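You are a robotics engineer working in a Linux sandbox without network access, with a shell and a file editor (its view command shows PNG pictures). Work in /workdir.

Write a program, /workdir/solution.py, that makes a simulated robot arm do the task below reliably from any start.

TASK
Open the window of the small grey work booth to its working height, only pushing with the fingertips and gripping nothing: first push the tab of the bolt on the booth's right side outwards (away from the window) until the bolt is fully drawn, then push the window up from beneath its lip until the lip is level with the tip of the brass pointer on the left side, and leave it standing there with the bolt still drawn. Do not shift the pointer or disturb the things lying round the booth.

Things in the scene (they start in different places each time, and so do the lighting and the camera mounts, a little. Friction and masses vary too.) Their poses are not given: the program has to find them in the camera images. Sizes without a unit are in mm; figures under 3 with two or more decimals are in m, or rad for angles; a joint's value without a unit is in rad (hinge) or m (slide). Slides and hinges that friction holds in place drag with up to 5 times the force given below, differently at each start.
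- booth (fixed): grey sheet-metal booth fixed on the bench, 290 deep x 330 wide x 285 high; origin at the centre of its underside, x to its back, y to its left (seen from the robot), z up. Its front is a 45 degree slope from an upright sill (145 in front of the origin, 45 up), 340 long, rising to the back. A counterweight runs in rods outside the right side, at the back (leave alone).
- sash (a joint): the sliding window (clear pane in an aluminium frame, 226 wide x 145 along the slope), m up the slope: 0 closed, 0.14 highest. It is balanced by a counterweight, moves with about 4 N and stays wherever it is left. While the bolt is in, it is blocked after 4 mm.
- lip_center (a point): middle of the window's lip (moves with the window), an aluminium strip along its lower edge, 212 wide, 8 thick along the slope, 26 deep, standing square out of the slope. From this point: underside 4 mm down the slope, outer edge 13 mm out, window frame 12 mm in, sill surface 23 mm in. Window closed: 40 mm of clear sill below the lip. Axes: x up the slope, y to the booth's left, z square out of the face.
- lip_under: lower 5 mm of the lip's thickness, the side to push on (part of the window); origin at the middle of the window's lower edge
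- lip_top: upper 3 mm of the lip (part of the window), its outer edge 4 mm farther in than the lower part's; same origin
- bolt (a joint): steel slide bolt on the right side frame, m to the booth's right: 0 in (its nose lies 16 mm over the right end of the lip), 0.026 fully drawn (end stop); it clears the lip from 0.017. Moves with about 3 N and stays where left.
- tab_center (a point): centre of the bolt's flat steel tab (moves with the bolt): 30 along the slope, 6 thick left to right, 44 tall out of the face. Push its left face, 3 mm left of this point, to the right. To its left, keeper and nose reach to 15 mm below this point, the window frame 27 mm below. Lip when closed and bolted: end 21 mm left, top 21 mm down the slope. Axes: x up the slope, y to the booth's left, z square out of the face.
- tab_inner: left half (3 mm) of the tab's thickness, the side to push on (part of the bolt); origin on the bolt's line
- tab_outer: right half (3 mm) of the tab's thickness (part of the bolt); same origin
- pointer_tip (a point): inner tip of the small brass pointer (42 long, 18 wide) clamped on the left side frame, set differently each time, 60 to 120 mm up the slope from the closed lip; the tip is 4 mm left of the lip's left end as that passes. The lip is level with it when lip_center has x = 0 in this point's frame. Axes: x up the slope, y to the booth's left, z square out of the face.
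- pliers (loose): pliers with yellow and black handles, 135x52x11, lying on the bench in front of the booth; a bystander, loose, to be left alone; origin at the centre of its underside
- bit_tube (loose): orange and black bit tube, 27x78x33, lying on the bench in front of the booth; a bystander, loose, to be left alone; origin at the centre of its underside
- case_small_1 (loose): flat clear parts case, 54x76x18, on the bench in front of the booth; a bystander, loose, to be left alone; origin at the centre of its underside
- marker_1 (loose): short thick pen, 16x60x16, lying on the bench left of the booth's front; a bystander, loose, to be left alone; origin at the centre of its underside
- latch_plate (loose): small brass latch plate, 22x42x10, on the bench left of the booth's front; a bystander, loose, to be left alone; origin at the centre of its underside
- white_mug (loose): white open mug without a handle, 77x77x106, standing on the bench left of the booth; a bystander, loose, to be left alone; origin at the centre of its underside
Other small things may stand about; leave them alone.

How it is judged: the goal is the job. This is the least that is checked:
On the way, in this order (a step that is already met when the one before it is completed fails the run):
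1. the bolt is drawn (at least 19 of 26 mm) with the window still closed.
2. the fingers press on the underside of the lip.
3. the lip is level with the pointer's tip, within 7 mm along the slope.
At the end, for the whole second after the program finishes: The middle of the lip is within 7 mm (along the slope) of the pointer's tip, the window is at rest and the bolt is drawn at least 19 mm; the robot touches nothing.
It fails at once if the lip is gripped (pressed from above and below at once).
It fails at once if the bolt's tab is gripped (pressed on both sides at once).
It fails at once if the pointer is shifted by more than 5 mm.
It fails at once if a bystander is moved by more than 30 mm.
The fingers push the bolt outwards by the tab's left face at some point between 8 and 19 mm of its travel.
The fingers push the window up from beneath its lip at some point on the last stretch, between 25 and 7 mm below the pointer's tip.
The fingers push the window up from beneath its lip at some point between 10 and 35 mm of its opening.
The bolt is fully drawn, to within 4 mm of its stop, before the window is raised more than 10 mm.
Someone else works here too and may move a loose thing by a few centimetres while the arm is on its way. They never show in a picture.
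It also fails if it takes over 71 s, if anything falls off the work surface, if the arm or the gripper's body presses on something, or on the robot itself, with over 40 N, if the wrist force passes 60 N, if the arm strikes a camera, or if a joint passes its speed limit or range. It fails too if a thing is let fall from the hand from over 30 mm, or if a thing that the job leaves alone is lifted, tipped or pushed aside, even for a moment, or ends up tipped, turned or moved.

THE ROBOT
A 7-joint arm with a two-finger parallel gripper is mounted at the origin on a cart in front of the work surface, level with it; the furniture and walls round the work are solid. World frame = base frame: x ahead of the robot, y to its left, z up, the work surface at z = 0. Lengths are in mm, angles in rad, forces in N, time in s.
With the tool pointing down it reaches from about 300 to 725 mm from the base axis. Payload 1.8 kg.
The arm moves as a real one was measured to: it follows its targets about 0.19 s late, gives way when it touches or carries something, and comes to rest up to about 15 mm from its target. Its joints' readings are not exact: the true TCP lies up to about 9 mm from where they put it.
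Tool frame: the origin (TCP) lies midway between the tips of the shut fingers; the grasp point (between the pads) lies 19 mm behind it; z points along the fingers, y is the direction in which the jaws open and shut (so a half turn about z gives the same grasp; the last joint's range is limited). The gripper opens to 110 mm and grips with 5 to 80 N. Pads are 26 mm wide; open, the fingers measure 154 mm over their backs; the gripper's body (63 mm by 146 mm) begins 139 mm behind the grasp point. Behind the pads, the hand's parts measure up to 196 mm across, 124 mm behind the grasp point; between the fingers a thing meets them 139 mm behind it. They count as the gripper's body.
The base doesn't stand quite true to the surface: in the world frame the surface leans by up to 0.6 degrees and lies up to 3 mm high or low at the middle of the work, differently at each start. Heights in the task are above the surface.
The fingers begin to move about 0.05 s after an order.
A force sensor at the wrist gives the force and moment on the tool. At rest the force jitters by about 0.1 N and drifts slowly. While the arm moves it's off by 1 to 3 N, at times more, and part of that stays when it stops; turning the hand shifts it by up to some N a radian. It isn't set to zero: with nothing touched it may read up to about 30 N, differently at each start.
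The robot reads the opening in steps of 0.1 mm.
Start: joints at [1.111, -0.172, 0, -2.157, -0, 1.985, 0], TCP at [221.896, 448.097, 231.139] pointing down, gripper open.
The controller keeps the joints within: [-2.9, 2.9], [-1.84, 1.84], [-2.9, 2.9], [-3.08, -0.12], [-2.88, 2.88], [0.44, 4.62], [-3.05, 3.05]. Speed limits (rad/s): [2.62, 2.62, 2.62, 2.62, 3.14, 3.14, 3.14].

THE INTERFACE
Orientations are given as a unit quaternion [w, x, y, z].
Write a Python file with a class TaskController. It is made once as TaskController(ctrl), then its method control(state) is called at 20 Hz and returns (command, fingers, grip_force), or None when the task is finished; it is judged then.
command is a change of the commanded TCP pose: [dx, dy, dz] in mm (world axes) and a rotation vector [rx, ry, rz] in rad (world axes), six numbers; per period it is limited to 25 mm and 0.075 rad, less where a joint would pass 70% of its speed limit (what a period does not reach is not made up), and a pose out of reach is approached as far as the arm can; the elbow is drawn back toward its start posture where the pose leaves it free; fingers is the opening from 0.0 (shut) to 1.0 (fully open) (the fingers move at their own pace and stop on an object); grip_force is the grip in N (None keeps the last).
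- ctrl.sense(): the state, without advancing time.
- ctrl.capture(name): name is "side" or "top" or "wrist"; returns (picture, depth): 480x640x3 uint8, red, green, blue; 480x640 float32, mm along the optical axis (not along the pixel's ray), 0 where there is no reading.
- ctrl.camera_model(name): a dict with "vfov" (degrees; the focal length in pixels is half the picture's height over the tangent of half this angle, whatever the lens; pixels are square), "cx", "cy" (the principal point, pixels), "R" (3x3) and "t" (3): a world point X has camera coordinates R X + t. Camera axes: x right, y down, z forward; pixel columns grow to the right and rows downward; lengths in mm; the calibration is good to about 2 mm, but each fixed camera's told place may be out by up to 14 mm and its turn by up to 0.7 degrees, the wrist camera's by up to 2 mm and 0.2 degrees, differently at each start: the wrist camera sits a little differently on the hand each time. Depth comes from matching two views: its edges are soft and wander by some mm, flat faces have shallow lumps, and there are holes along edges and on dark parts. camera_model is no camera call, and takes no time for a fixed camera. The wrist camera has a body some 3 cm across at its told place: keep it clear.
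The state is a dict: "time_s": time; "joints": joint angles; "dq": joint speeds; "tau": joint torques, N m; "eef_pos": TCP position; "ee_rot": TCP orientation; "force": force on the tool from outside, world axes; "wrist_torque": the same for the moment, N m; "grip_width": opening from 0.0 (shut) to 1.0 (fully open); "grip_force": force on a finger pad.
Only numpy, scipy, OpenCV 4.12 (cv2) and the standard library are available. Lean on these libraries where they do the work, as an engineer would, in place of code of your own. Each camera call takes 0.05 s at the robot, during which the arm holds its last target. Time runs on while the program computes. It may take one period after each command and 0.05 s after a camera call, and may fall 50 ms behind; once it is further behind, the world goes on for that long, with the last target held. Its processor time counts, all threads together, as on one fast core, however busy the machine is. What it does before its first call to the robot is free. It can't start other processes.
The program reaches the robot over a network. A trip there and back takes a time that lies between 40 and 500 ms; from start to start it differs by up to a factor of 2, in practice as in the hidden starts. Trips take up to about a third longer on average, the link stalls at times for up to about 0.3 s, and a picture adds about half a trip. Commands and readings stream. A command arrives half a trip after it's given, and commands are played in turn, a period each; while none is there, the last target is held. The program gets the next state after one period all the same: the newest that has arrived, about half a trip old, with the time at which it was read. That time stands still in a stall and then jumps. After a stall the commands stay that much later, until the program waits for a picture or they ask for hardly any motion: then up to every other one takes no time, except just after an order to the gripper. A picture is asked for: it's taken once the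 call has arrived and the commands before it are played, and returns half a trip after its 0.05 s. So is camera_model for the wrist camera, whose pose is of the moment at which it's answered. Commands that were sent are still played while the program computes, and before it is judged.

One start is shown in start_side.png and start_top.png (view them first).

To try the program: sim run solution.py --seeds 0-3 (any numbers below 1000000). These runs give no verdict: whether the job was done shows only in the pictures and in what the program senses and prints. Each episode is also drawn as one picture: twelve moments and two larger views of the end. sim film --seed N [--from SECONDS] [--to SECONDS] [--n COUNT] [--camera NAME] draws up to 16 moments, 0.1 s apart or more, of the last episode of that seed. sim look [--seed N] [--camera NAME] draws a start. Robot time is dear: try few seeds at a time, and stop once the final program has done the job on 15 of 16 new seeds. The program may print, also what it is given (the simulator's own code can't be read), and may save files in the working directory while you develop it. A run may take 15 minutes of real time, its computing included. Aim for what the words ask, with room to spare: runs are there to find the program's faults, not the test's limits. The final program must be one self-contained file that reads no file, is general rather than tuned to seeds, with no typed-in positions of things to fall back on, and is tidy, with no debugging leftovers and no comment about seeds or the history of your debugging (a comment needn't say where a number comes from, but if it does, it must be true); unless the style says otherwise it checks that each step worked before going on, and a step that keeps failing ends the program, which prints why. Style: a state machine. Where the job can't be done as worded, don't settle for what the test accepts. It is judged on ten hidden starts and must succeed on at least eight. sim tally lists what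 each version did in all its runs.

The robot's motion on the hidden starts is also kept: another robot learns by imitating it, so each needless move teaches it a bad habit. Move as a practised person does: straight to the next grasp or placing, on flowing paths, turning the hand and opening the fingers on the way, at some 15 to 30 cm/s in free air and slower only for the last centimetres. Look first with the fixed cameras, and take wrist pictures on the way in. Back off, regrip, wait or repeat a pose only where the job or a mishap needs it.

View /workdir/start_side.png

View /workdir/start_top.png

```bash
cd /workdir; ls -la; sim --help; sim run --help; sim look --help; sim film --help; python3 -V; nproc
```

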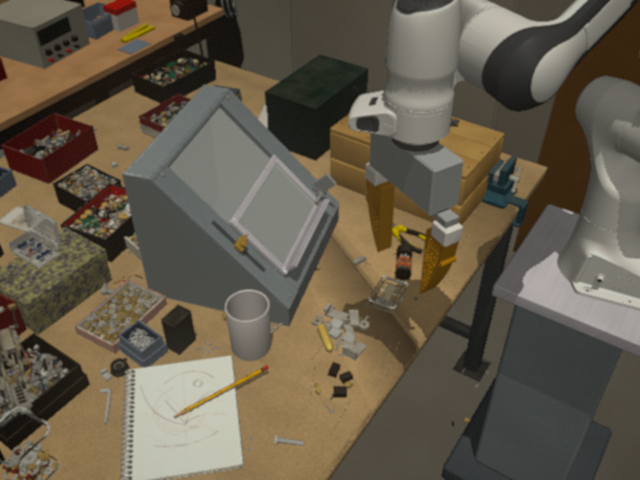

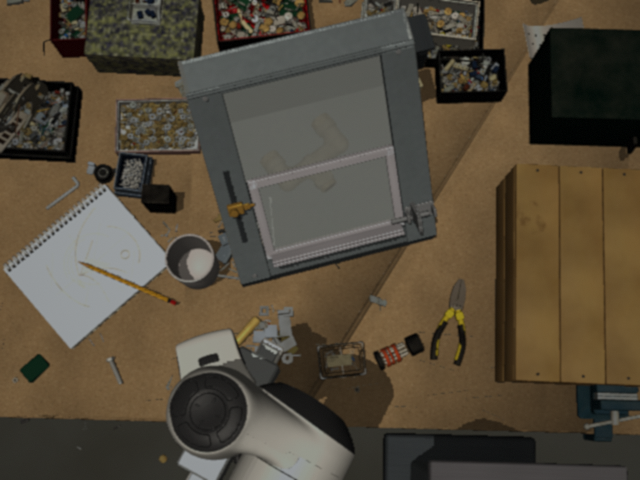

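```text
total 808
drwxr-xr-x  3 agent agent   4096 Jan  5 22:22 .
drwxr-xr-x 23 root  root    4096 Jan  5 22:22 ..
drwxr-xr-x  2 agent agent   4096 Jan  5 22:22 pics
-rw-r--r--  1 agent agent 441190 Jan  1  1970 start_side.png
-rw-r--r--  1 agent agent 370590 Jan  1  1970 start_top.png
usage: sim [-h] {run,look,film,tally} ...

positional arguments:
  {run,look,film,tally}

options:
  -h, --help            show this help message and exit
usage: sim run [-h] [--seeds SEEDS] [--film] program

positional arguments:
  program

options:
  -h, --help     show this help message and exit
  --seeds SEEDS
  --film
usage: sim look [-h] [--seed SEED] [--camera CAMERA]

options:
  -h, --help       show this help message and exit
  --seed SEED
  --camera CAMERA
usage: sim film [-h] [--seed SEED] [--from START] [--to STOP] [--n N]
                [--camera CAMERA]

options:
  -h, --help       show this help message and exit
  --seed SEED
  --from START
  --to STOP
  --n N
  --camera CAMERA
Python 3.13.15
4
```

```bash
cd /workdir; mkdir -p data; cat > grab.py <<'E'
import numpy as np, pickle, time, os
class TaskController:
    def __init__(s, ctrl): s.c=ctrl
    def control(s, st):
        d={'st':st}
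        for n in ('top','side','wrist'):
            d[n]=(s.c.capture(n), s.c.camera_model(n))
            print(n, s.c.sense()['time_s'])
        print(st)
        k=len(os.listdir('/workdir/data'))
        pickle.dump(d,open('/workdir/data/g%d.pkl'%int(abs(d['top'][1]['t'][0])*1000),'wb'))
        print('file',int(abs(d['top'][1]['t'][0])*1000))
        for n in ('top','side','wrist'): print(d[n][1])
        return None
E
sim run grab.py --seeds 0-5; ls data pics
```

```text
seed 0: ran (2.22 s)
  peaks (forces smoothed over 0.04 s; joint_speed as a share of its limit): {'wrist_N': 0.04, 'joint_speed': 0.0}
  printed:
    top 0.1833
    side 0.4583
    wrist 0.85
    {'time_s': 0.0, 'joints': array([ 1.11098969e+00, -1.72408496e-01, -4.89321165e-04, -2.15573965e+00,
           -9.17485184e-08,  1.98526427e+00,  1.93563604e-05]), 'dq': array([-0.00247981, -0.0009018 , -0.00224325, -0.00032481,  0.00107211,
            0.00377164,  0.00023951]), 'tau': array([-1.90061180e-02, -2.69359024e+01, -1.45619143e-01,  2.48570671e+01,
            7.58589930e-01,  2.55026031e+00, -4.19883022e-03]), 'eef_pos': array([222.36263852, 448.50405668, 231.95989201]), 'ee_rot': array([-5.45162593e-04,  8.49771385e-01,  5.27150507e-01,  7.99229032e-04]), 'force': array([  5.76749126,  11.19020026, -18.75028808]), 'wrist_torque': array([ 0.25573703, -0.34628902, -0.12972885]), 'grip_force': 0.0, 'grip_width': 0.9995294117647058}
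    file 359837
    {'vfov': 31.70873756755621, 'cx': 320.2921380542126, 'cy': 246.42649985508018, 'R': array([[-0.00307177, -0.99998724, -0.00401011],
           [-0.98767743,  0.00366139, -0.15646051],
           [ 0.15647319,  0.00348009, -0.98767607]]), 't': array([ 359.83751205,  485.05389983, 1342.95623444])}
    {'vfov': 38.56745313053345, 'cx': 319.7948825494422, 'cy': 240.3449809362592, 'R': array([[-0.83650719, -0.5478312 , -0.01169176],
           [-0.34506054,  0.54322305, -0.76540312],
           [ 0.42566295, -0.63623085, -0.64344492]]), 't': array([ 559.31397862,   44.47810353, 1407.50056148])}
    {'vfov': 63.53835225175627, 'cx': 323.3472486945846, 'cy': 233.25230602033, 'R': array([[ 8.96020484e-01, -4.44011814e-01,  8.95424856e-04],
           [-4.30429736e-01, -8.68113179e-01,  2.47203863e-01],
           [-1.08984106e-01, -2.21885142e-01, -9.68963079e-01]]), 't': array([ -1.52936258, 453.53020636, 582.86282663])}
seed 1: ran (2.07 s)
  peaks (forces smoothed over 0.04 s; joint_speed as a share of its limit): {'wrist_N': 0.03, 'joint_speed': 0.0}
  printed:
    top 0.1667
    side 0.3583
    wrist 0.7167
    {'time_s': 0.0, 'joints': array([ 1.11100212e+00, -1.72389630e-01, -4.81461832e-04, -2.15574940e+00,
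            3.42840018e-06,  1.98529812e+00, -5.22478473e-06]), 'dq': array([-0.00204538, -0.00033506,  0.00259372,  0.00169838,  0.00140817,
            0.00175805,  0.00110774]), 'tau': array([-1.49336988e-01, -2.66617829e+01, -2.97956693e-01,  2.49238468e+01,
            7.59946582e-01,  2.58132539e+00, -4.29598641e-03]), 'eef_pos': array([222.35536044, 448.51404908, 231.94883205]), 'ee_rot': array([-5.47333684e-04,  8.49759960e-01,  5.27168920e-01,  8.00962759e-04]), 'force': array([  1.69543765, -10.59302238,  -4.83299388]), 'wrist_torque': array([-0.11290059,  0.03799172, -0.13770044]), 'grip_force': 0.0, 'grip_width': 0.9995294117647058}
    file 359936
    {'vfov': 31.70873756755621, 'cx': 320.2921380542126, 'cy': 246.42649985508018, 'R': array([[-1.88681889e-02, -9.99821888e-01, -4.27665302e-04],
           [-9.91998867e-01,  1.87739569e-02, -1.24843050e-01],
           [ 1.24828843e-01, -1.93131876e-03, -9.92176411e-01]]), 't': array([ 359.93608772,  436.11126226, 1347.55393603])}
    {'vfov': 38.56745313053345, 'cx': 319.7948825494422, 'cy': 240.3449809362592, 'R': array([[-0.84818593, -0.52967559,  0.0049392 ],
           [-0.34899791,  0.55179804, -0.75744266],
           [ 0.39847345, -0.64417598, -0.65288301]]), 't': array([ 547.74970611,   45.55884872, 1432.36559658])}
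    {'vfov': 63.53835225175627, 'cx': 323.3472486945846, 'cy': 233.25230602033, 'R': array([[ 8.96031724e-01, -4.43989122e-01,  8.99953174e-04],
           [-4.30408383e-01, -8.68122824e-01,  2.47207175e-01],
           [-1.08976026e-01, -2.21892818e-01, -9.68962230e-01]]), 't': array([ -1.52950057, 453.53018317, 582.86378587])}
seed 2: ran (2.21 s)
  peaks (forces smoothed over 0.04 s; joint_speed as a share of its limit): {'wrist_N': 0.04, 'joint_speed': 0.0}
  printed:
    top 0.2417
    side 0.4667
    wrist 0.85
    {'time_s': 0.0, 'joints': array([ 1.11101860e+00, -1.72398666e-01, -5.05917643e-04, -2.15574176e+00,
           -9.89563447e-06,  1.98530659e+00,  2.91023001e-06]), 'dq': array([ 0.00149923,  0.00086467,  0.00139662, -0.00187769,  0.00135372,
            0.00070675,  0.00019885]), 'tau': array([ 1.33920724e-02, -2.69965312e+01, -1.13937859e-01,  2.48431277e+01,
            7.61655270e-01,  2.54413135e+00, -1.15792442e-02]), 'eef_pos': array([222.36493945, 448.51724477, 231.95772158]), 'ee_rot': array([-5.50560569e-04,  8.49762690e-01,  5.27164495e-01,  8.13752872e-04]), 'force': array([ -0.43028094,  -4.09820009, -16.07105167]), 'wrist_torque': array([ 0.16338564,  0.21252237, -0.05975054]), 'grip_force': 0.0, 'grip_width': 0.9995294117647058}
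    file 363159
    {'vfov': 31.70873756755621, 'cx': 320.2921380542126, 'cy': 246.42649985508018, 'R': array([[-0.03035498, -0.99940369, -0.01645723],
           [-0.98694475,  0.03257393, -0.15773081],
           [ 0.15817283,  0.01145446, -0.987345  ]]), 't': array([ 363.15900784,  461.43429099, 1365.43956325])}
    {'vfov': 38.56745313053345, 'cx': 319.7948825494422, 'cy': 240.3449809362592, 'R': array([[-0.831034  , -0.55531703, -0.0317095 ],
           [-0.34151353,  0.55441314, -0.75894306],
           [ 0.43903417, -0.61987827, -0.65038445]]), 't': array([ 609.03051628,   45.35367868, 1399.1478019 ])}
    {'vfov': 63.53835225175627, 'cx': 323.3472486945846, 'cy': 233.25230602033, 'R': array([[ 8.96017269e-01, -4.44018303e-01,  8.94107202e-04],
           [-4.30435819e-01, -8.68110388e-01,  2.47203073e-01],
           [-1.08986505e-01, -2.21883078e-01, -9.68963282e-01]]), 't': array([ -1.52440335, 453.52718998, 582.86499695])}
seed 3: ran (2.13 s)
  peaks (forces smoothed over 0.04 s; joint_speed as a share of its limit): {'wrist_N': 0.06, 'joint_speed': 0.0}
  printed:
    top 0.1667
    side 0.375
    wrist 0.775
    {'time_s': 0.0, 'joints': array([ 1.11100457e+00, -1.72401481e-01, -5.93920172e-04, -2.15574384e+00,
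            2.01913315e-05,  1.98528900e+00,  6.94641215e-06]), 'dq': array([ 1.85378511e-04,  1.65149381e-03, -4.17251768e-04, -1.43907005e-03,
           -4.02848967e-05, -1.57566736e-03,  2.89023279e-04]), 'tau': array([ 2.75900729e-01, -2.69926971e+01,  1.90825067e-01,  2.48361036e+01,
            7.77253639e-01,  2.54715219e+00, -4.32125024e-03]), 'eef_pos': array([222.3981243 , 448.49328483, 231.95658418]), 'ee_rot': array([-5.64199346e-04,  8.49793499e-01,  5.27114843e-01,  7.95375792e-04]), 'force': array([ 5.25905817, -0.06024109,  0.41476851]), 'wrist_torque': array([-0.00019867, -0.07277374, -0.03877873]), 'grip_force': 0.0, 'grip_width': 0.9995294117647058}
    file 345382
    {'vfov': 31.70873756755621, 'cx': 320.2921380542126, 'cy': 246.42649985508018, 'R': array([[-0.01206642, -0.99992282, -0.00295849],
           [-0.98863129,  0.01237353, -0.14985015],
           [ 0.14987519,  0.0011167 , -0.98870429]]), 't': array([ 345.38239368,  458.44496802, 1362.45342813])}
    {'vfov': 38.56745313053345, 'cx': 319.7948825494422, 'cy': 240.3449809362592, 'R': array([[-0.80790169, -0.58910967,  0.01564159],
           [-0.38751351,  0.51106283, -0.76723404],
           [ 0.44399115, -0.625911  , -0.64117648]]), 't': array([ 581.56280379,   75.59685317, 1408.23678152])}
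    {'vfov': 63.53835225175627, 'cx': 323.3472486945846, 'cy': 233.25230602033, 'R': array([[ 8.95983446e-01, -4.44086578e-01,  8.81305187e-04],
           [-4.30499009e-01, -8.68078755e-01,  2.47204122e-01],
           [-1.09014990e-01, -2.21870202e-01, -9.68963026e-01]]), 't': array([ -1.52336066, 453.52856866, 582.86402219])}
seed 4: ran (2.13 s)
  peaks (forces smoothed over 0.04 s; joint_speed as a share of its limit): {'wrist_N': 0.03, 'joint_speed': 0.0}
  printed:
    top 0.175
    side 0.4417
    wrist 0.7667
    {'time_s': 0.0, 'joints': array([ 1.11100502e+00, -1.72389241e-01, -4.90512929e-04, -2.15572978e+00,
            6.06267056e-06,  1.98529053e+00, -1.98497668e-05]), 'dq': array([-0.00074759, -0.00122749, -0.00135665,  0.00017326,  0.00096956,
           -0.00048314, -0.0002151 ]), 'tau': array([-7.33798269e-02, -2.66734937e+01, -2.19490710e-01,  2.49174171e+01,
            7.57135300e-01,  2.58798066e+00, -1.34645158e-02]), 'eef_pos': array([222.3597748 , 448.51821012, 231.95725617]), 'ee_rot': array([-5.52079744e-04,  8.49757964e-01,  5.27172126e-01,  8.04871882e-04]), 'force': array([-13.04427463,  -1.05543273,  -3.96613975]), 'wrist_torque': array([ 0.02132404,  0.39599369, -0.14085111]), 'grip_force': 0.0, 'grip_width': 0.9995294117647058}
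    file 356540
    {'vfov': 31.70873756755621, 'cx': 320.2921380542126, 'cy': 246.42649985508018, 'R': array([[-0.03784717, -0.99927256,  0.0046838 ],
           [-0.98753586,  0.03668523, -0.15305919],
           [ 0.15277602, -0.01041828, -0.98820592]]), 't': array([ 356.54007998,  467.65592566, 1333.14640226])}
    {'vfov': 38.56745313053345, 'cx': 319.7948825494422, 'cy': 240.3449809362592, 'R': array([[-0.81779437, -0.574862  ,  0.02731403],
           [-0.38571713,  0.51225877, -0.76734168],
           [ 0.42712372, -0.63806319, -0.64065645]]), 't': array([ 571.12847883,   94.90041182, 1422.54228718])}
    {'vfov': 63.53835225175627, 'cx': 323.3472486945846, 'cy': 233.25230602033, 'R': array([[ 8.96025623e-01, -4.44001438e-01,  8.97397724e-04],
           [-4.30419679e-01, -8.68117048e-01,  2.47207787e-01],
           [-1.08981567e-01, -2.21890769e-01, -9.68962076e-01]]), 't': array([ -1.52875639, 453.53044808, 582.86418519])}
seed 5: ran (2.11 s)
  peaks (forces smoothed over 0.04 s; joint_speed as a share of its limit): {'wrist_N': 0.03, 'joint_speed': 0.0}
  printed:
    top 0.1167
    side 0.4917
    wrist 0.775
    {'time_s': 0.0, 'joints': array([ 1.11100776e+00, -1.72412066e-01, -4.97712558e-04, -2.15576207e+00,
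            8.31748496e-06,  1.98527405e+00, -2.35773451e-05]), 'dq': array([-0.00120503, -0.00266047,  0.00048318, -0.00051699,  0.00098848,
           -0.00321775, -0.00150569]), 'tau': array([-4.97102496e-02, -2.70215239e+01, -1.86928860e-01,  2.48295187e+01,
            7.52681402e-01,  2.54071796e+00, -1.13976704e-03]), 'eef_pos': array([222.3533995 , 448.50217145, 231.95193197]), 'ee_rot': array([-5.46645491e-04,  8.49758377e-01,  5.27171483e-01,  7.92978921e-04]), 'force': array([  2.60439595, -13.1778177 ,  -2.56086111]), 'wrist_torque': array([-0.78128241, -0.26219044,  0.56802777]), 'grip_force': 0.0, 'grip_width': 0.9995294117647058}
    file 353833
    {'vfov': 31.70873756755621, 'cx': 320.2921380542126, 'cy': 246.42649985508018, 'R': array([[-0.02506992, -0.99965672, -0.00761244],
           [-0.98586948,  0.02598436, -0.16548768],
           [ 0.16562868,  0.00335611, -0.98618248]]), 't': array([ 353.83380435,  462.67262066, 1354.20596091])}
    {'vfov': 38.56745313053345, 'cx': 319.7948825494422, 'cy': 240.3449809362592, 'R': array([[-0.8396542 , -0.54253725, -0.02518264],
           [-0.34460451,  0.56801647, -0.74739883],
           [ 0.41979586, -0.61887852, -0.6638982 ]]), 't': array([ 580.97664714,   22.26525867, 1398.34685234])}
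    {'vfov': 63.53835225175627, 'cx': 323.3472486945846, 'cy': 233.25230602033, 'R': array([[ 8.96023926e-01, -4.44004866e-01,  8.96696293e-04],
           [-4.30423456e-01, -8.68116722e-01,  2.47202356e-01],
           [-1.08980612e-01, -2.21885185e-01, -9.68963462e-01]]), 't': array([ -1.52623979, 453.52771279, 582.86398148])}
6 run
data:
g345382.pkl
g353833.pkl
g356540.pkl
g359837.pkl
g359936.pkl
g363159.pkl

pics:
```

```bash
cd /workdir; i=0; for f in 359837 359936 363159 345382 356540 353833; do mv data/g$f.pkl data/s$i.pkl; i=$((i+1)); done
cat > u.py <<'E'
import numpy as np, cv2, pickle
def cloud(depth,m):
    f=240/np.tan(np.radians(m['vfov'])/2)
    v,u=np.mgrid[:480,:640]
    P=np.stack([(u-m['cx'])/f*depth,(v-m['cy'])/f*depth,depth],-1)
    return (P-m['t'])@m['R']
def load(i): return pickle.load(open(f'data/s{i}.pkl','rb'))
E
python3 - <<'E'
from u import *
ims=[];ims2=[]
for i in range(6):
    d=load(i);(im,de),m=d['top'];P=cloud(de,m)
    h=cv2.applyColorMap(np.clip(P[...,2]/300*255,0,255).astype(np.uint8),cv2.COLORMAP_TURBO);h[de==0]=0
    ims.append(im[...,::-1]); ims2.append(h)
    print([(-d[n][1]['R'].T@d[n][1]['t']).round() for n in ('top','side','wrist')])
cv2.imwrite('a.png',np.vstack([np.hstack(ims[:3]),np.hstack(ims[3:]),np.hstack(ims2[:3])]))
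d=load(0)
cv2.imwrite('b.png',np.vstack([np.hstack([d['wrist'][0][0][...,::-1],cv2.resize(d['side'][0][0][130:310,200:440,::-1],(640,480),interpolation=cv2.INTER_CUBIC)]),cv2.resize(d['top'][0][0][140:300,200:456,::-1],(1280,800),interpolation=cv2.INTER_CUBIC)]))
from scipy.spatial.transform import Rotation as Ro
st=d['st'];Rt=Ro.from_quat(st['ee_rot'],scalar_first=True).as_matrix();m=d['wrist'][1]
print(Rt, Rt.T@(-m['R'].T@m['t']-st['eef_pos']), Rt.T@m['R'].T)
E
```

View /workdir/a.png

View /workdir/b.png

```text
[array([ 270.,  353., 1404.]), array([-116., 1178.,  946.]), array([260., 522., 453.])]
[array([ 271.,  354., 1392.]), array([ -90., 1188.,  967.]), array([260., 522., 453.])]
[array([ 250.,  332., 1427.]), array([ -93., 1180.,  964.]), array([260., 522., 453.])]
[array([ 253.,  338., 1417.]), array([-126., 1185.,  952.]), array([260., 522., 453.])]
[array([ 272.,  353., 1387.]), array([-104., 1187.,  969.]), array([260., 522., 453.])]
[array([ 241.,  337., 1415.]), array([ -92., 1168.,  960.]), array([260., 522., 453.])]
[[ 4.44223409e-01  8.95915704e-01  7.83558449e-04]
 [ 8.95913962e-01 -4.44224092e-01  1.76915512e-03]
 [ 1.93308940e-03 -8.38991652e-05 -9.99998128e-01]] [  83.36625772    0.98551079 -220.53895859] [[ 2.38620707e-04 -9.68483815e-01 -2.49076380e-01]
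 [ 9.99999492e-01 -1.27118603e-05  1.00744927e-03]
 [-9.78864536e-04 -2.49076494e-01  9.68483320e-01]]
```

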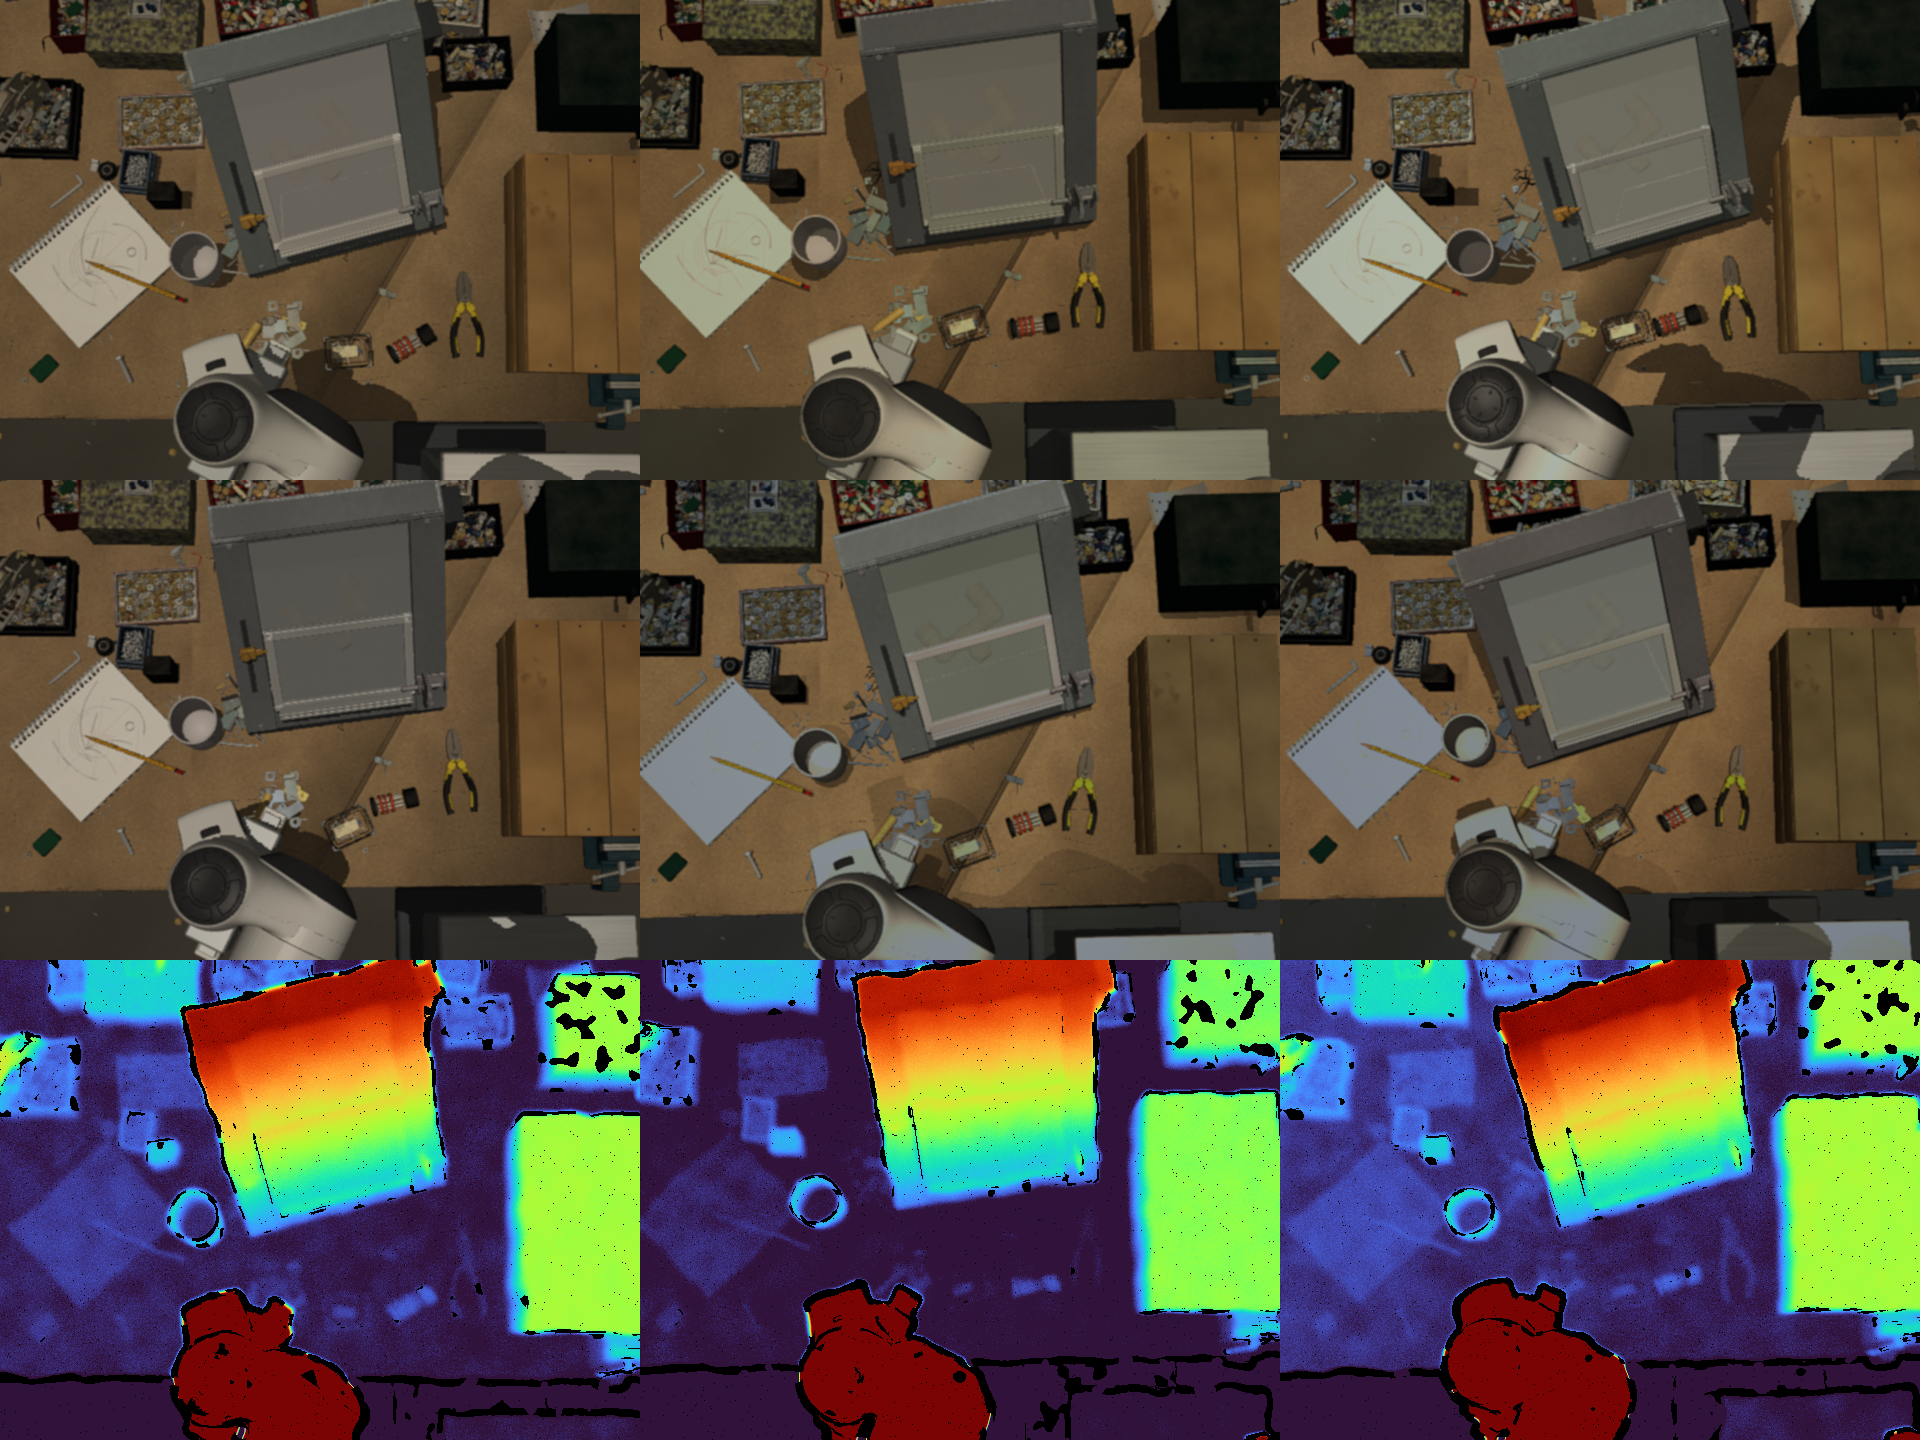

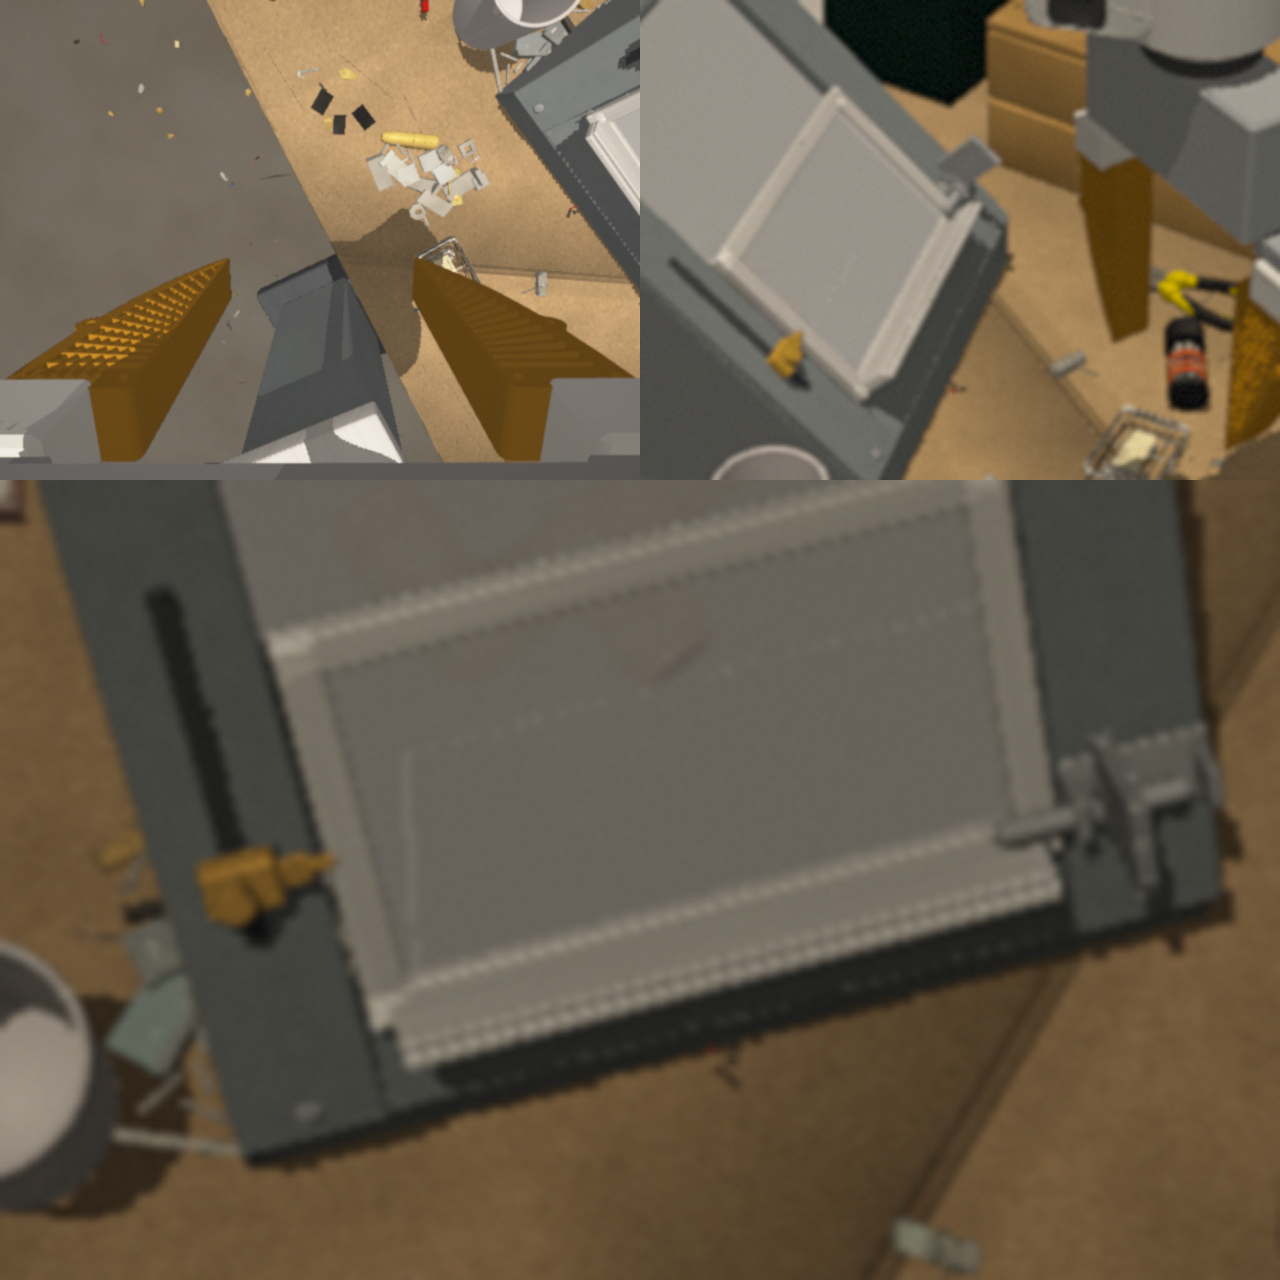

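```bash
cd /workdir; cat > kin.py <<'E'
import numpy as np
from scipy.spatial.transform import Rotation as Ro
DH=[(0,333,0),(0,0,-1),(0,316,1),(82.5,0,1),(-82.5,384,-1),(0,0,1),(88,107,1)]
def fk(q,all=False):
    T=np.eye(4);Ts=[]
    for (a,d,al),t in zip(DH,q):
        al*=np.pi/2;c,s,ca,sa=np.cos(t),np.sin(t),np.cos(al),np.sin(al)
        T=T@np.array([[c,-s,0,a],[s*ca,c*ca,-sa,-d*sa],[s*sa,c*sa,ca,d*ca],[0,0,0,1]]);Ts.append(T)
    return Ts if all else T
q0=np.array([1.111,-.172,0,-2.157,0,1.985,0])
L=fk(q0)[2,3]-231.139
def ik(p,R,q=q0):
    q=q.copy()
    for i in range(400):
        Ts=fk(q,True);T=Ts[-1];x=T[:3,3]+L*T[:3,2]
        J=np.array([np.r_[np.cross(t[:3,2],x-t[:3,3])/1000,t[:3,2]] for t in Ts]).T
        e=np.r_[(p-x)/1000,Ro.from_matrix(R@T[:3,:3].T).as_rotvec()]
        Jp=np.linalg.pinv(J);q+=.1*(Jp@e+(np.eye(7)-Jp@J)@(q0-q)*.3)
    return q
if __name__=='__main__':
    print(fk(q0).round(3),L)
    for yaw in (3,18):
      for tilt in (20,30,38,45):
        R=(Ro.from_euler('z',yaw,degrees=True)*Ro.from_euler('y',-tilt,degrees=True)).as_matrix()@np.diag([1,-1,-1])
        for p in ([440,150,170],[490,160,115],[460,280,80]): print(yaw,tilt,p,ik(np.array(p),R).round(2))
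E
python3 kin.py
cat > fit.py <<'E'
from u import *
from scipy import ndimage as ni
def fit(de,m):
    P=cloud(de,m);ok=(de>0).astype(np.float32)
    S=cv2.GaussianBlur((P*ok[...,None]).astype(np.float32),(0,0),3)/np.maximum(cv2.GaussianBlur(ok,(0,0),3),1e-3)[...,None]
    N=np.cross(np.gradient(S,axis=0),np.gradient(S,axis=1));N/=np.linalg.norm(N,axis=2,keepdims=True)+1e-9
    k=(abs(N[...,2]-.707)<.17)&(N[...,0]<-.35)&(S[...,2]>30)&(S[...,2]<310)
    l,n=ni.label(k);k=(l==np.argmax(np.bincount(l.ravel())[1:])+1)&(de>0)
    Q=P[k];c=Q.mean(0);n=np.linalg.eigh(np.cov(Q.T))[1][:,0];n*=np.sign(n[2])
    y=np.cross(n,[0,0,1.]);y/=np.linalg.norm(y);x=np.cross(y,n)
    return P,c,np.array([x,y,n]).T
if __name__=='__main__':
  out=[]
  for i in range(6):
    d=load(i);(im,de),m=d['top'];P,c,R=fit(de,m)
    print(c.round(),np.degrees(np.arctan2(-R[0,1],R[1,1])),np.degrees(np.arccos(R[2,2])))
    F=(P-c)@R
    h=cv2.applyColorMap(np.clip((F[...,2]+20)/60*255,0,255).astype(np.uint8),cv2.COLORMAP_TURBO);h[de==0]=0
    out.append(cv2.resize(h[:300,160:480],None,fx=2,fy=2))
  cv2.imwrite('a.png',np.vstack([np.hstack(out[:3]),np.hstack(out[3:])]))
E
python3 fit.py
```

View /workdir/a.png

```text
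[[ 4.44000e-01  8.96000e-01  0.00000e+00  2.21851e+02]
 [ 8.96000e-01 -4.44000e-01  0.00000e+00  4.48008e+02]
 [ 0.00000e+00  0.00000e+00 -1.00000e+00  4.72436e+02]
 [ 0.00000e+00  0.00000e+00  0.00000e+00  1.00000e+00]] 241.29688713968767
3 20 [440, 150, 170] [ 0.48 -0.51 -0.11 -2.76 -0.3   2.57  0.55]
3 20 [490, 160, 115] [ 0.54 -0.22 -0.21 -2.66 -0.38  2.76  0.6 ]
3 20 [460, 280, 80] [ 0.79 -0.05 -0.21 -2.56 -0.53  2.77  1.  ]
3 30 [440, 150, 170] [ 0.26 -0.61  0.14 -2.93 -0.28  2.81  0.59]
3 30 [490, 160, 115] [ 0.18 -0.26  0.09 -2.79 -0.76  3.01  0.95]
3 30 [460, 280, 80] [ 0.77 -0.07 -0.2  -2.62 -1.14  2.85  1.57]
3 38 [440, 150, 170] [ 0.08 -0.69  0.44 -3.07 -0.03  3.04  0.49]
3 38 [490, 160, 115] [-0.41 -0.34  0.96 -2.94  0.28  3.33  0.26]
3 38 [460, 280, 80] [ 0.86 -0.07 -0.26 -2.63 -1.6   2.8   2.04]
3 45 [440, 150, 170] [ 0.   -0.7   0.68 -3.16  0.24  3.25  0.4 ]
3 45 [490, 160, 115] [ 0.88 -0.04 -0.13 -2.92  0.92  3.75 -0.3 ]
3 45 [460, 280, 80] [ 0.94 -0.07 -0.27 -2.66 -1.86  2.68  2.34]
18 20 [440, 150, 170] [ 0.54 -0.53 -0.23 -2.78 -0.23  2.6   0.18]
18 20 [490, 160, 115] [ 0.61 -0.24 -0.32 -2.69 -0.19  2.81  0.14]
18 20 [460, 280, 80] [ 0.76 -0.07 -0.22 -2.62 -0.36  2.87  0.56]
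18 30 [440, 150, 170] [ 0.4  -0.62 -0.11 -2.97 -0.2   2.86  0.16]
18 30 [490, 160, 115] [ 0.36 -0.26 -0.09 -2.86 -0.16  3.12  0.12]
18 30 [460, 280, 80] [ 0.68 -0.07 -0.24 -2.66 -1.2   3.06  1.3 ]
18 38 [440, 150, 170] [ 0.32 -0.65  0.02 -3.11 -0.03  3.11  0.04]
18 38 [490, 160, 115] [ 0.51 -0.23 -0.12 -2.97  0.26  3.42 -0.2 ]
18 38 [460, 280, 80] [-0.81 -0.26  1.51 -2.88  0.07  3.47  0.39]
18 45 [440, 150, 170] [ 0.36 -0.61  0.05 -3.2   0.19  3.38 -0.1 ]
18 45 [490, 160, 115] [ 0.71 -0.13 -0.36 -3.04  0.11  3.71 -0.1 ]
18 45 [460, 280, 80] [-1.03 -0.46  1.72 -2.93 -0.12  3.72  0.69]
[619. 352. 189.] 14.984953045176574 41.52796314517512
[604. 313. 178.] 7.173534541741123 41.461618147411826
[615. 288. 193.] 15.54107127644752 42.08897578328112
[612. 314. 181.] 6.115197560081294 42.069146919107425
[614. 311. 173.] 13.844458031510346 41.13840160807437
[590. 345. 177.] 17.121955025920464 41.69098583201499
```

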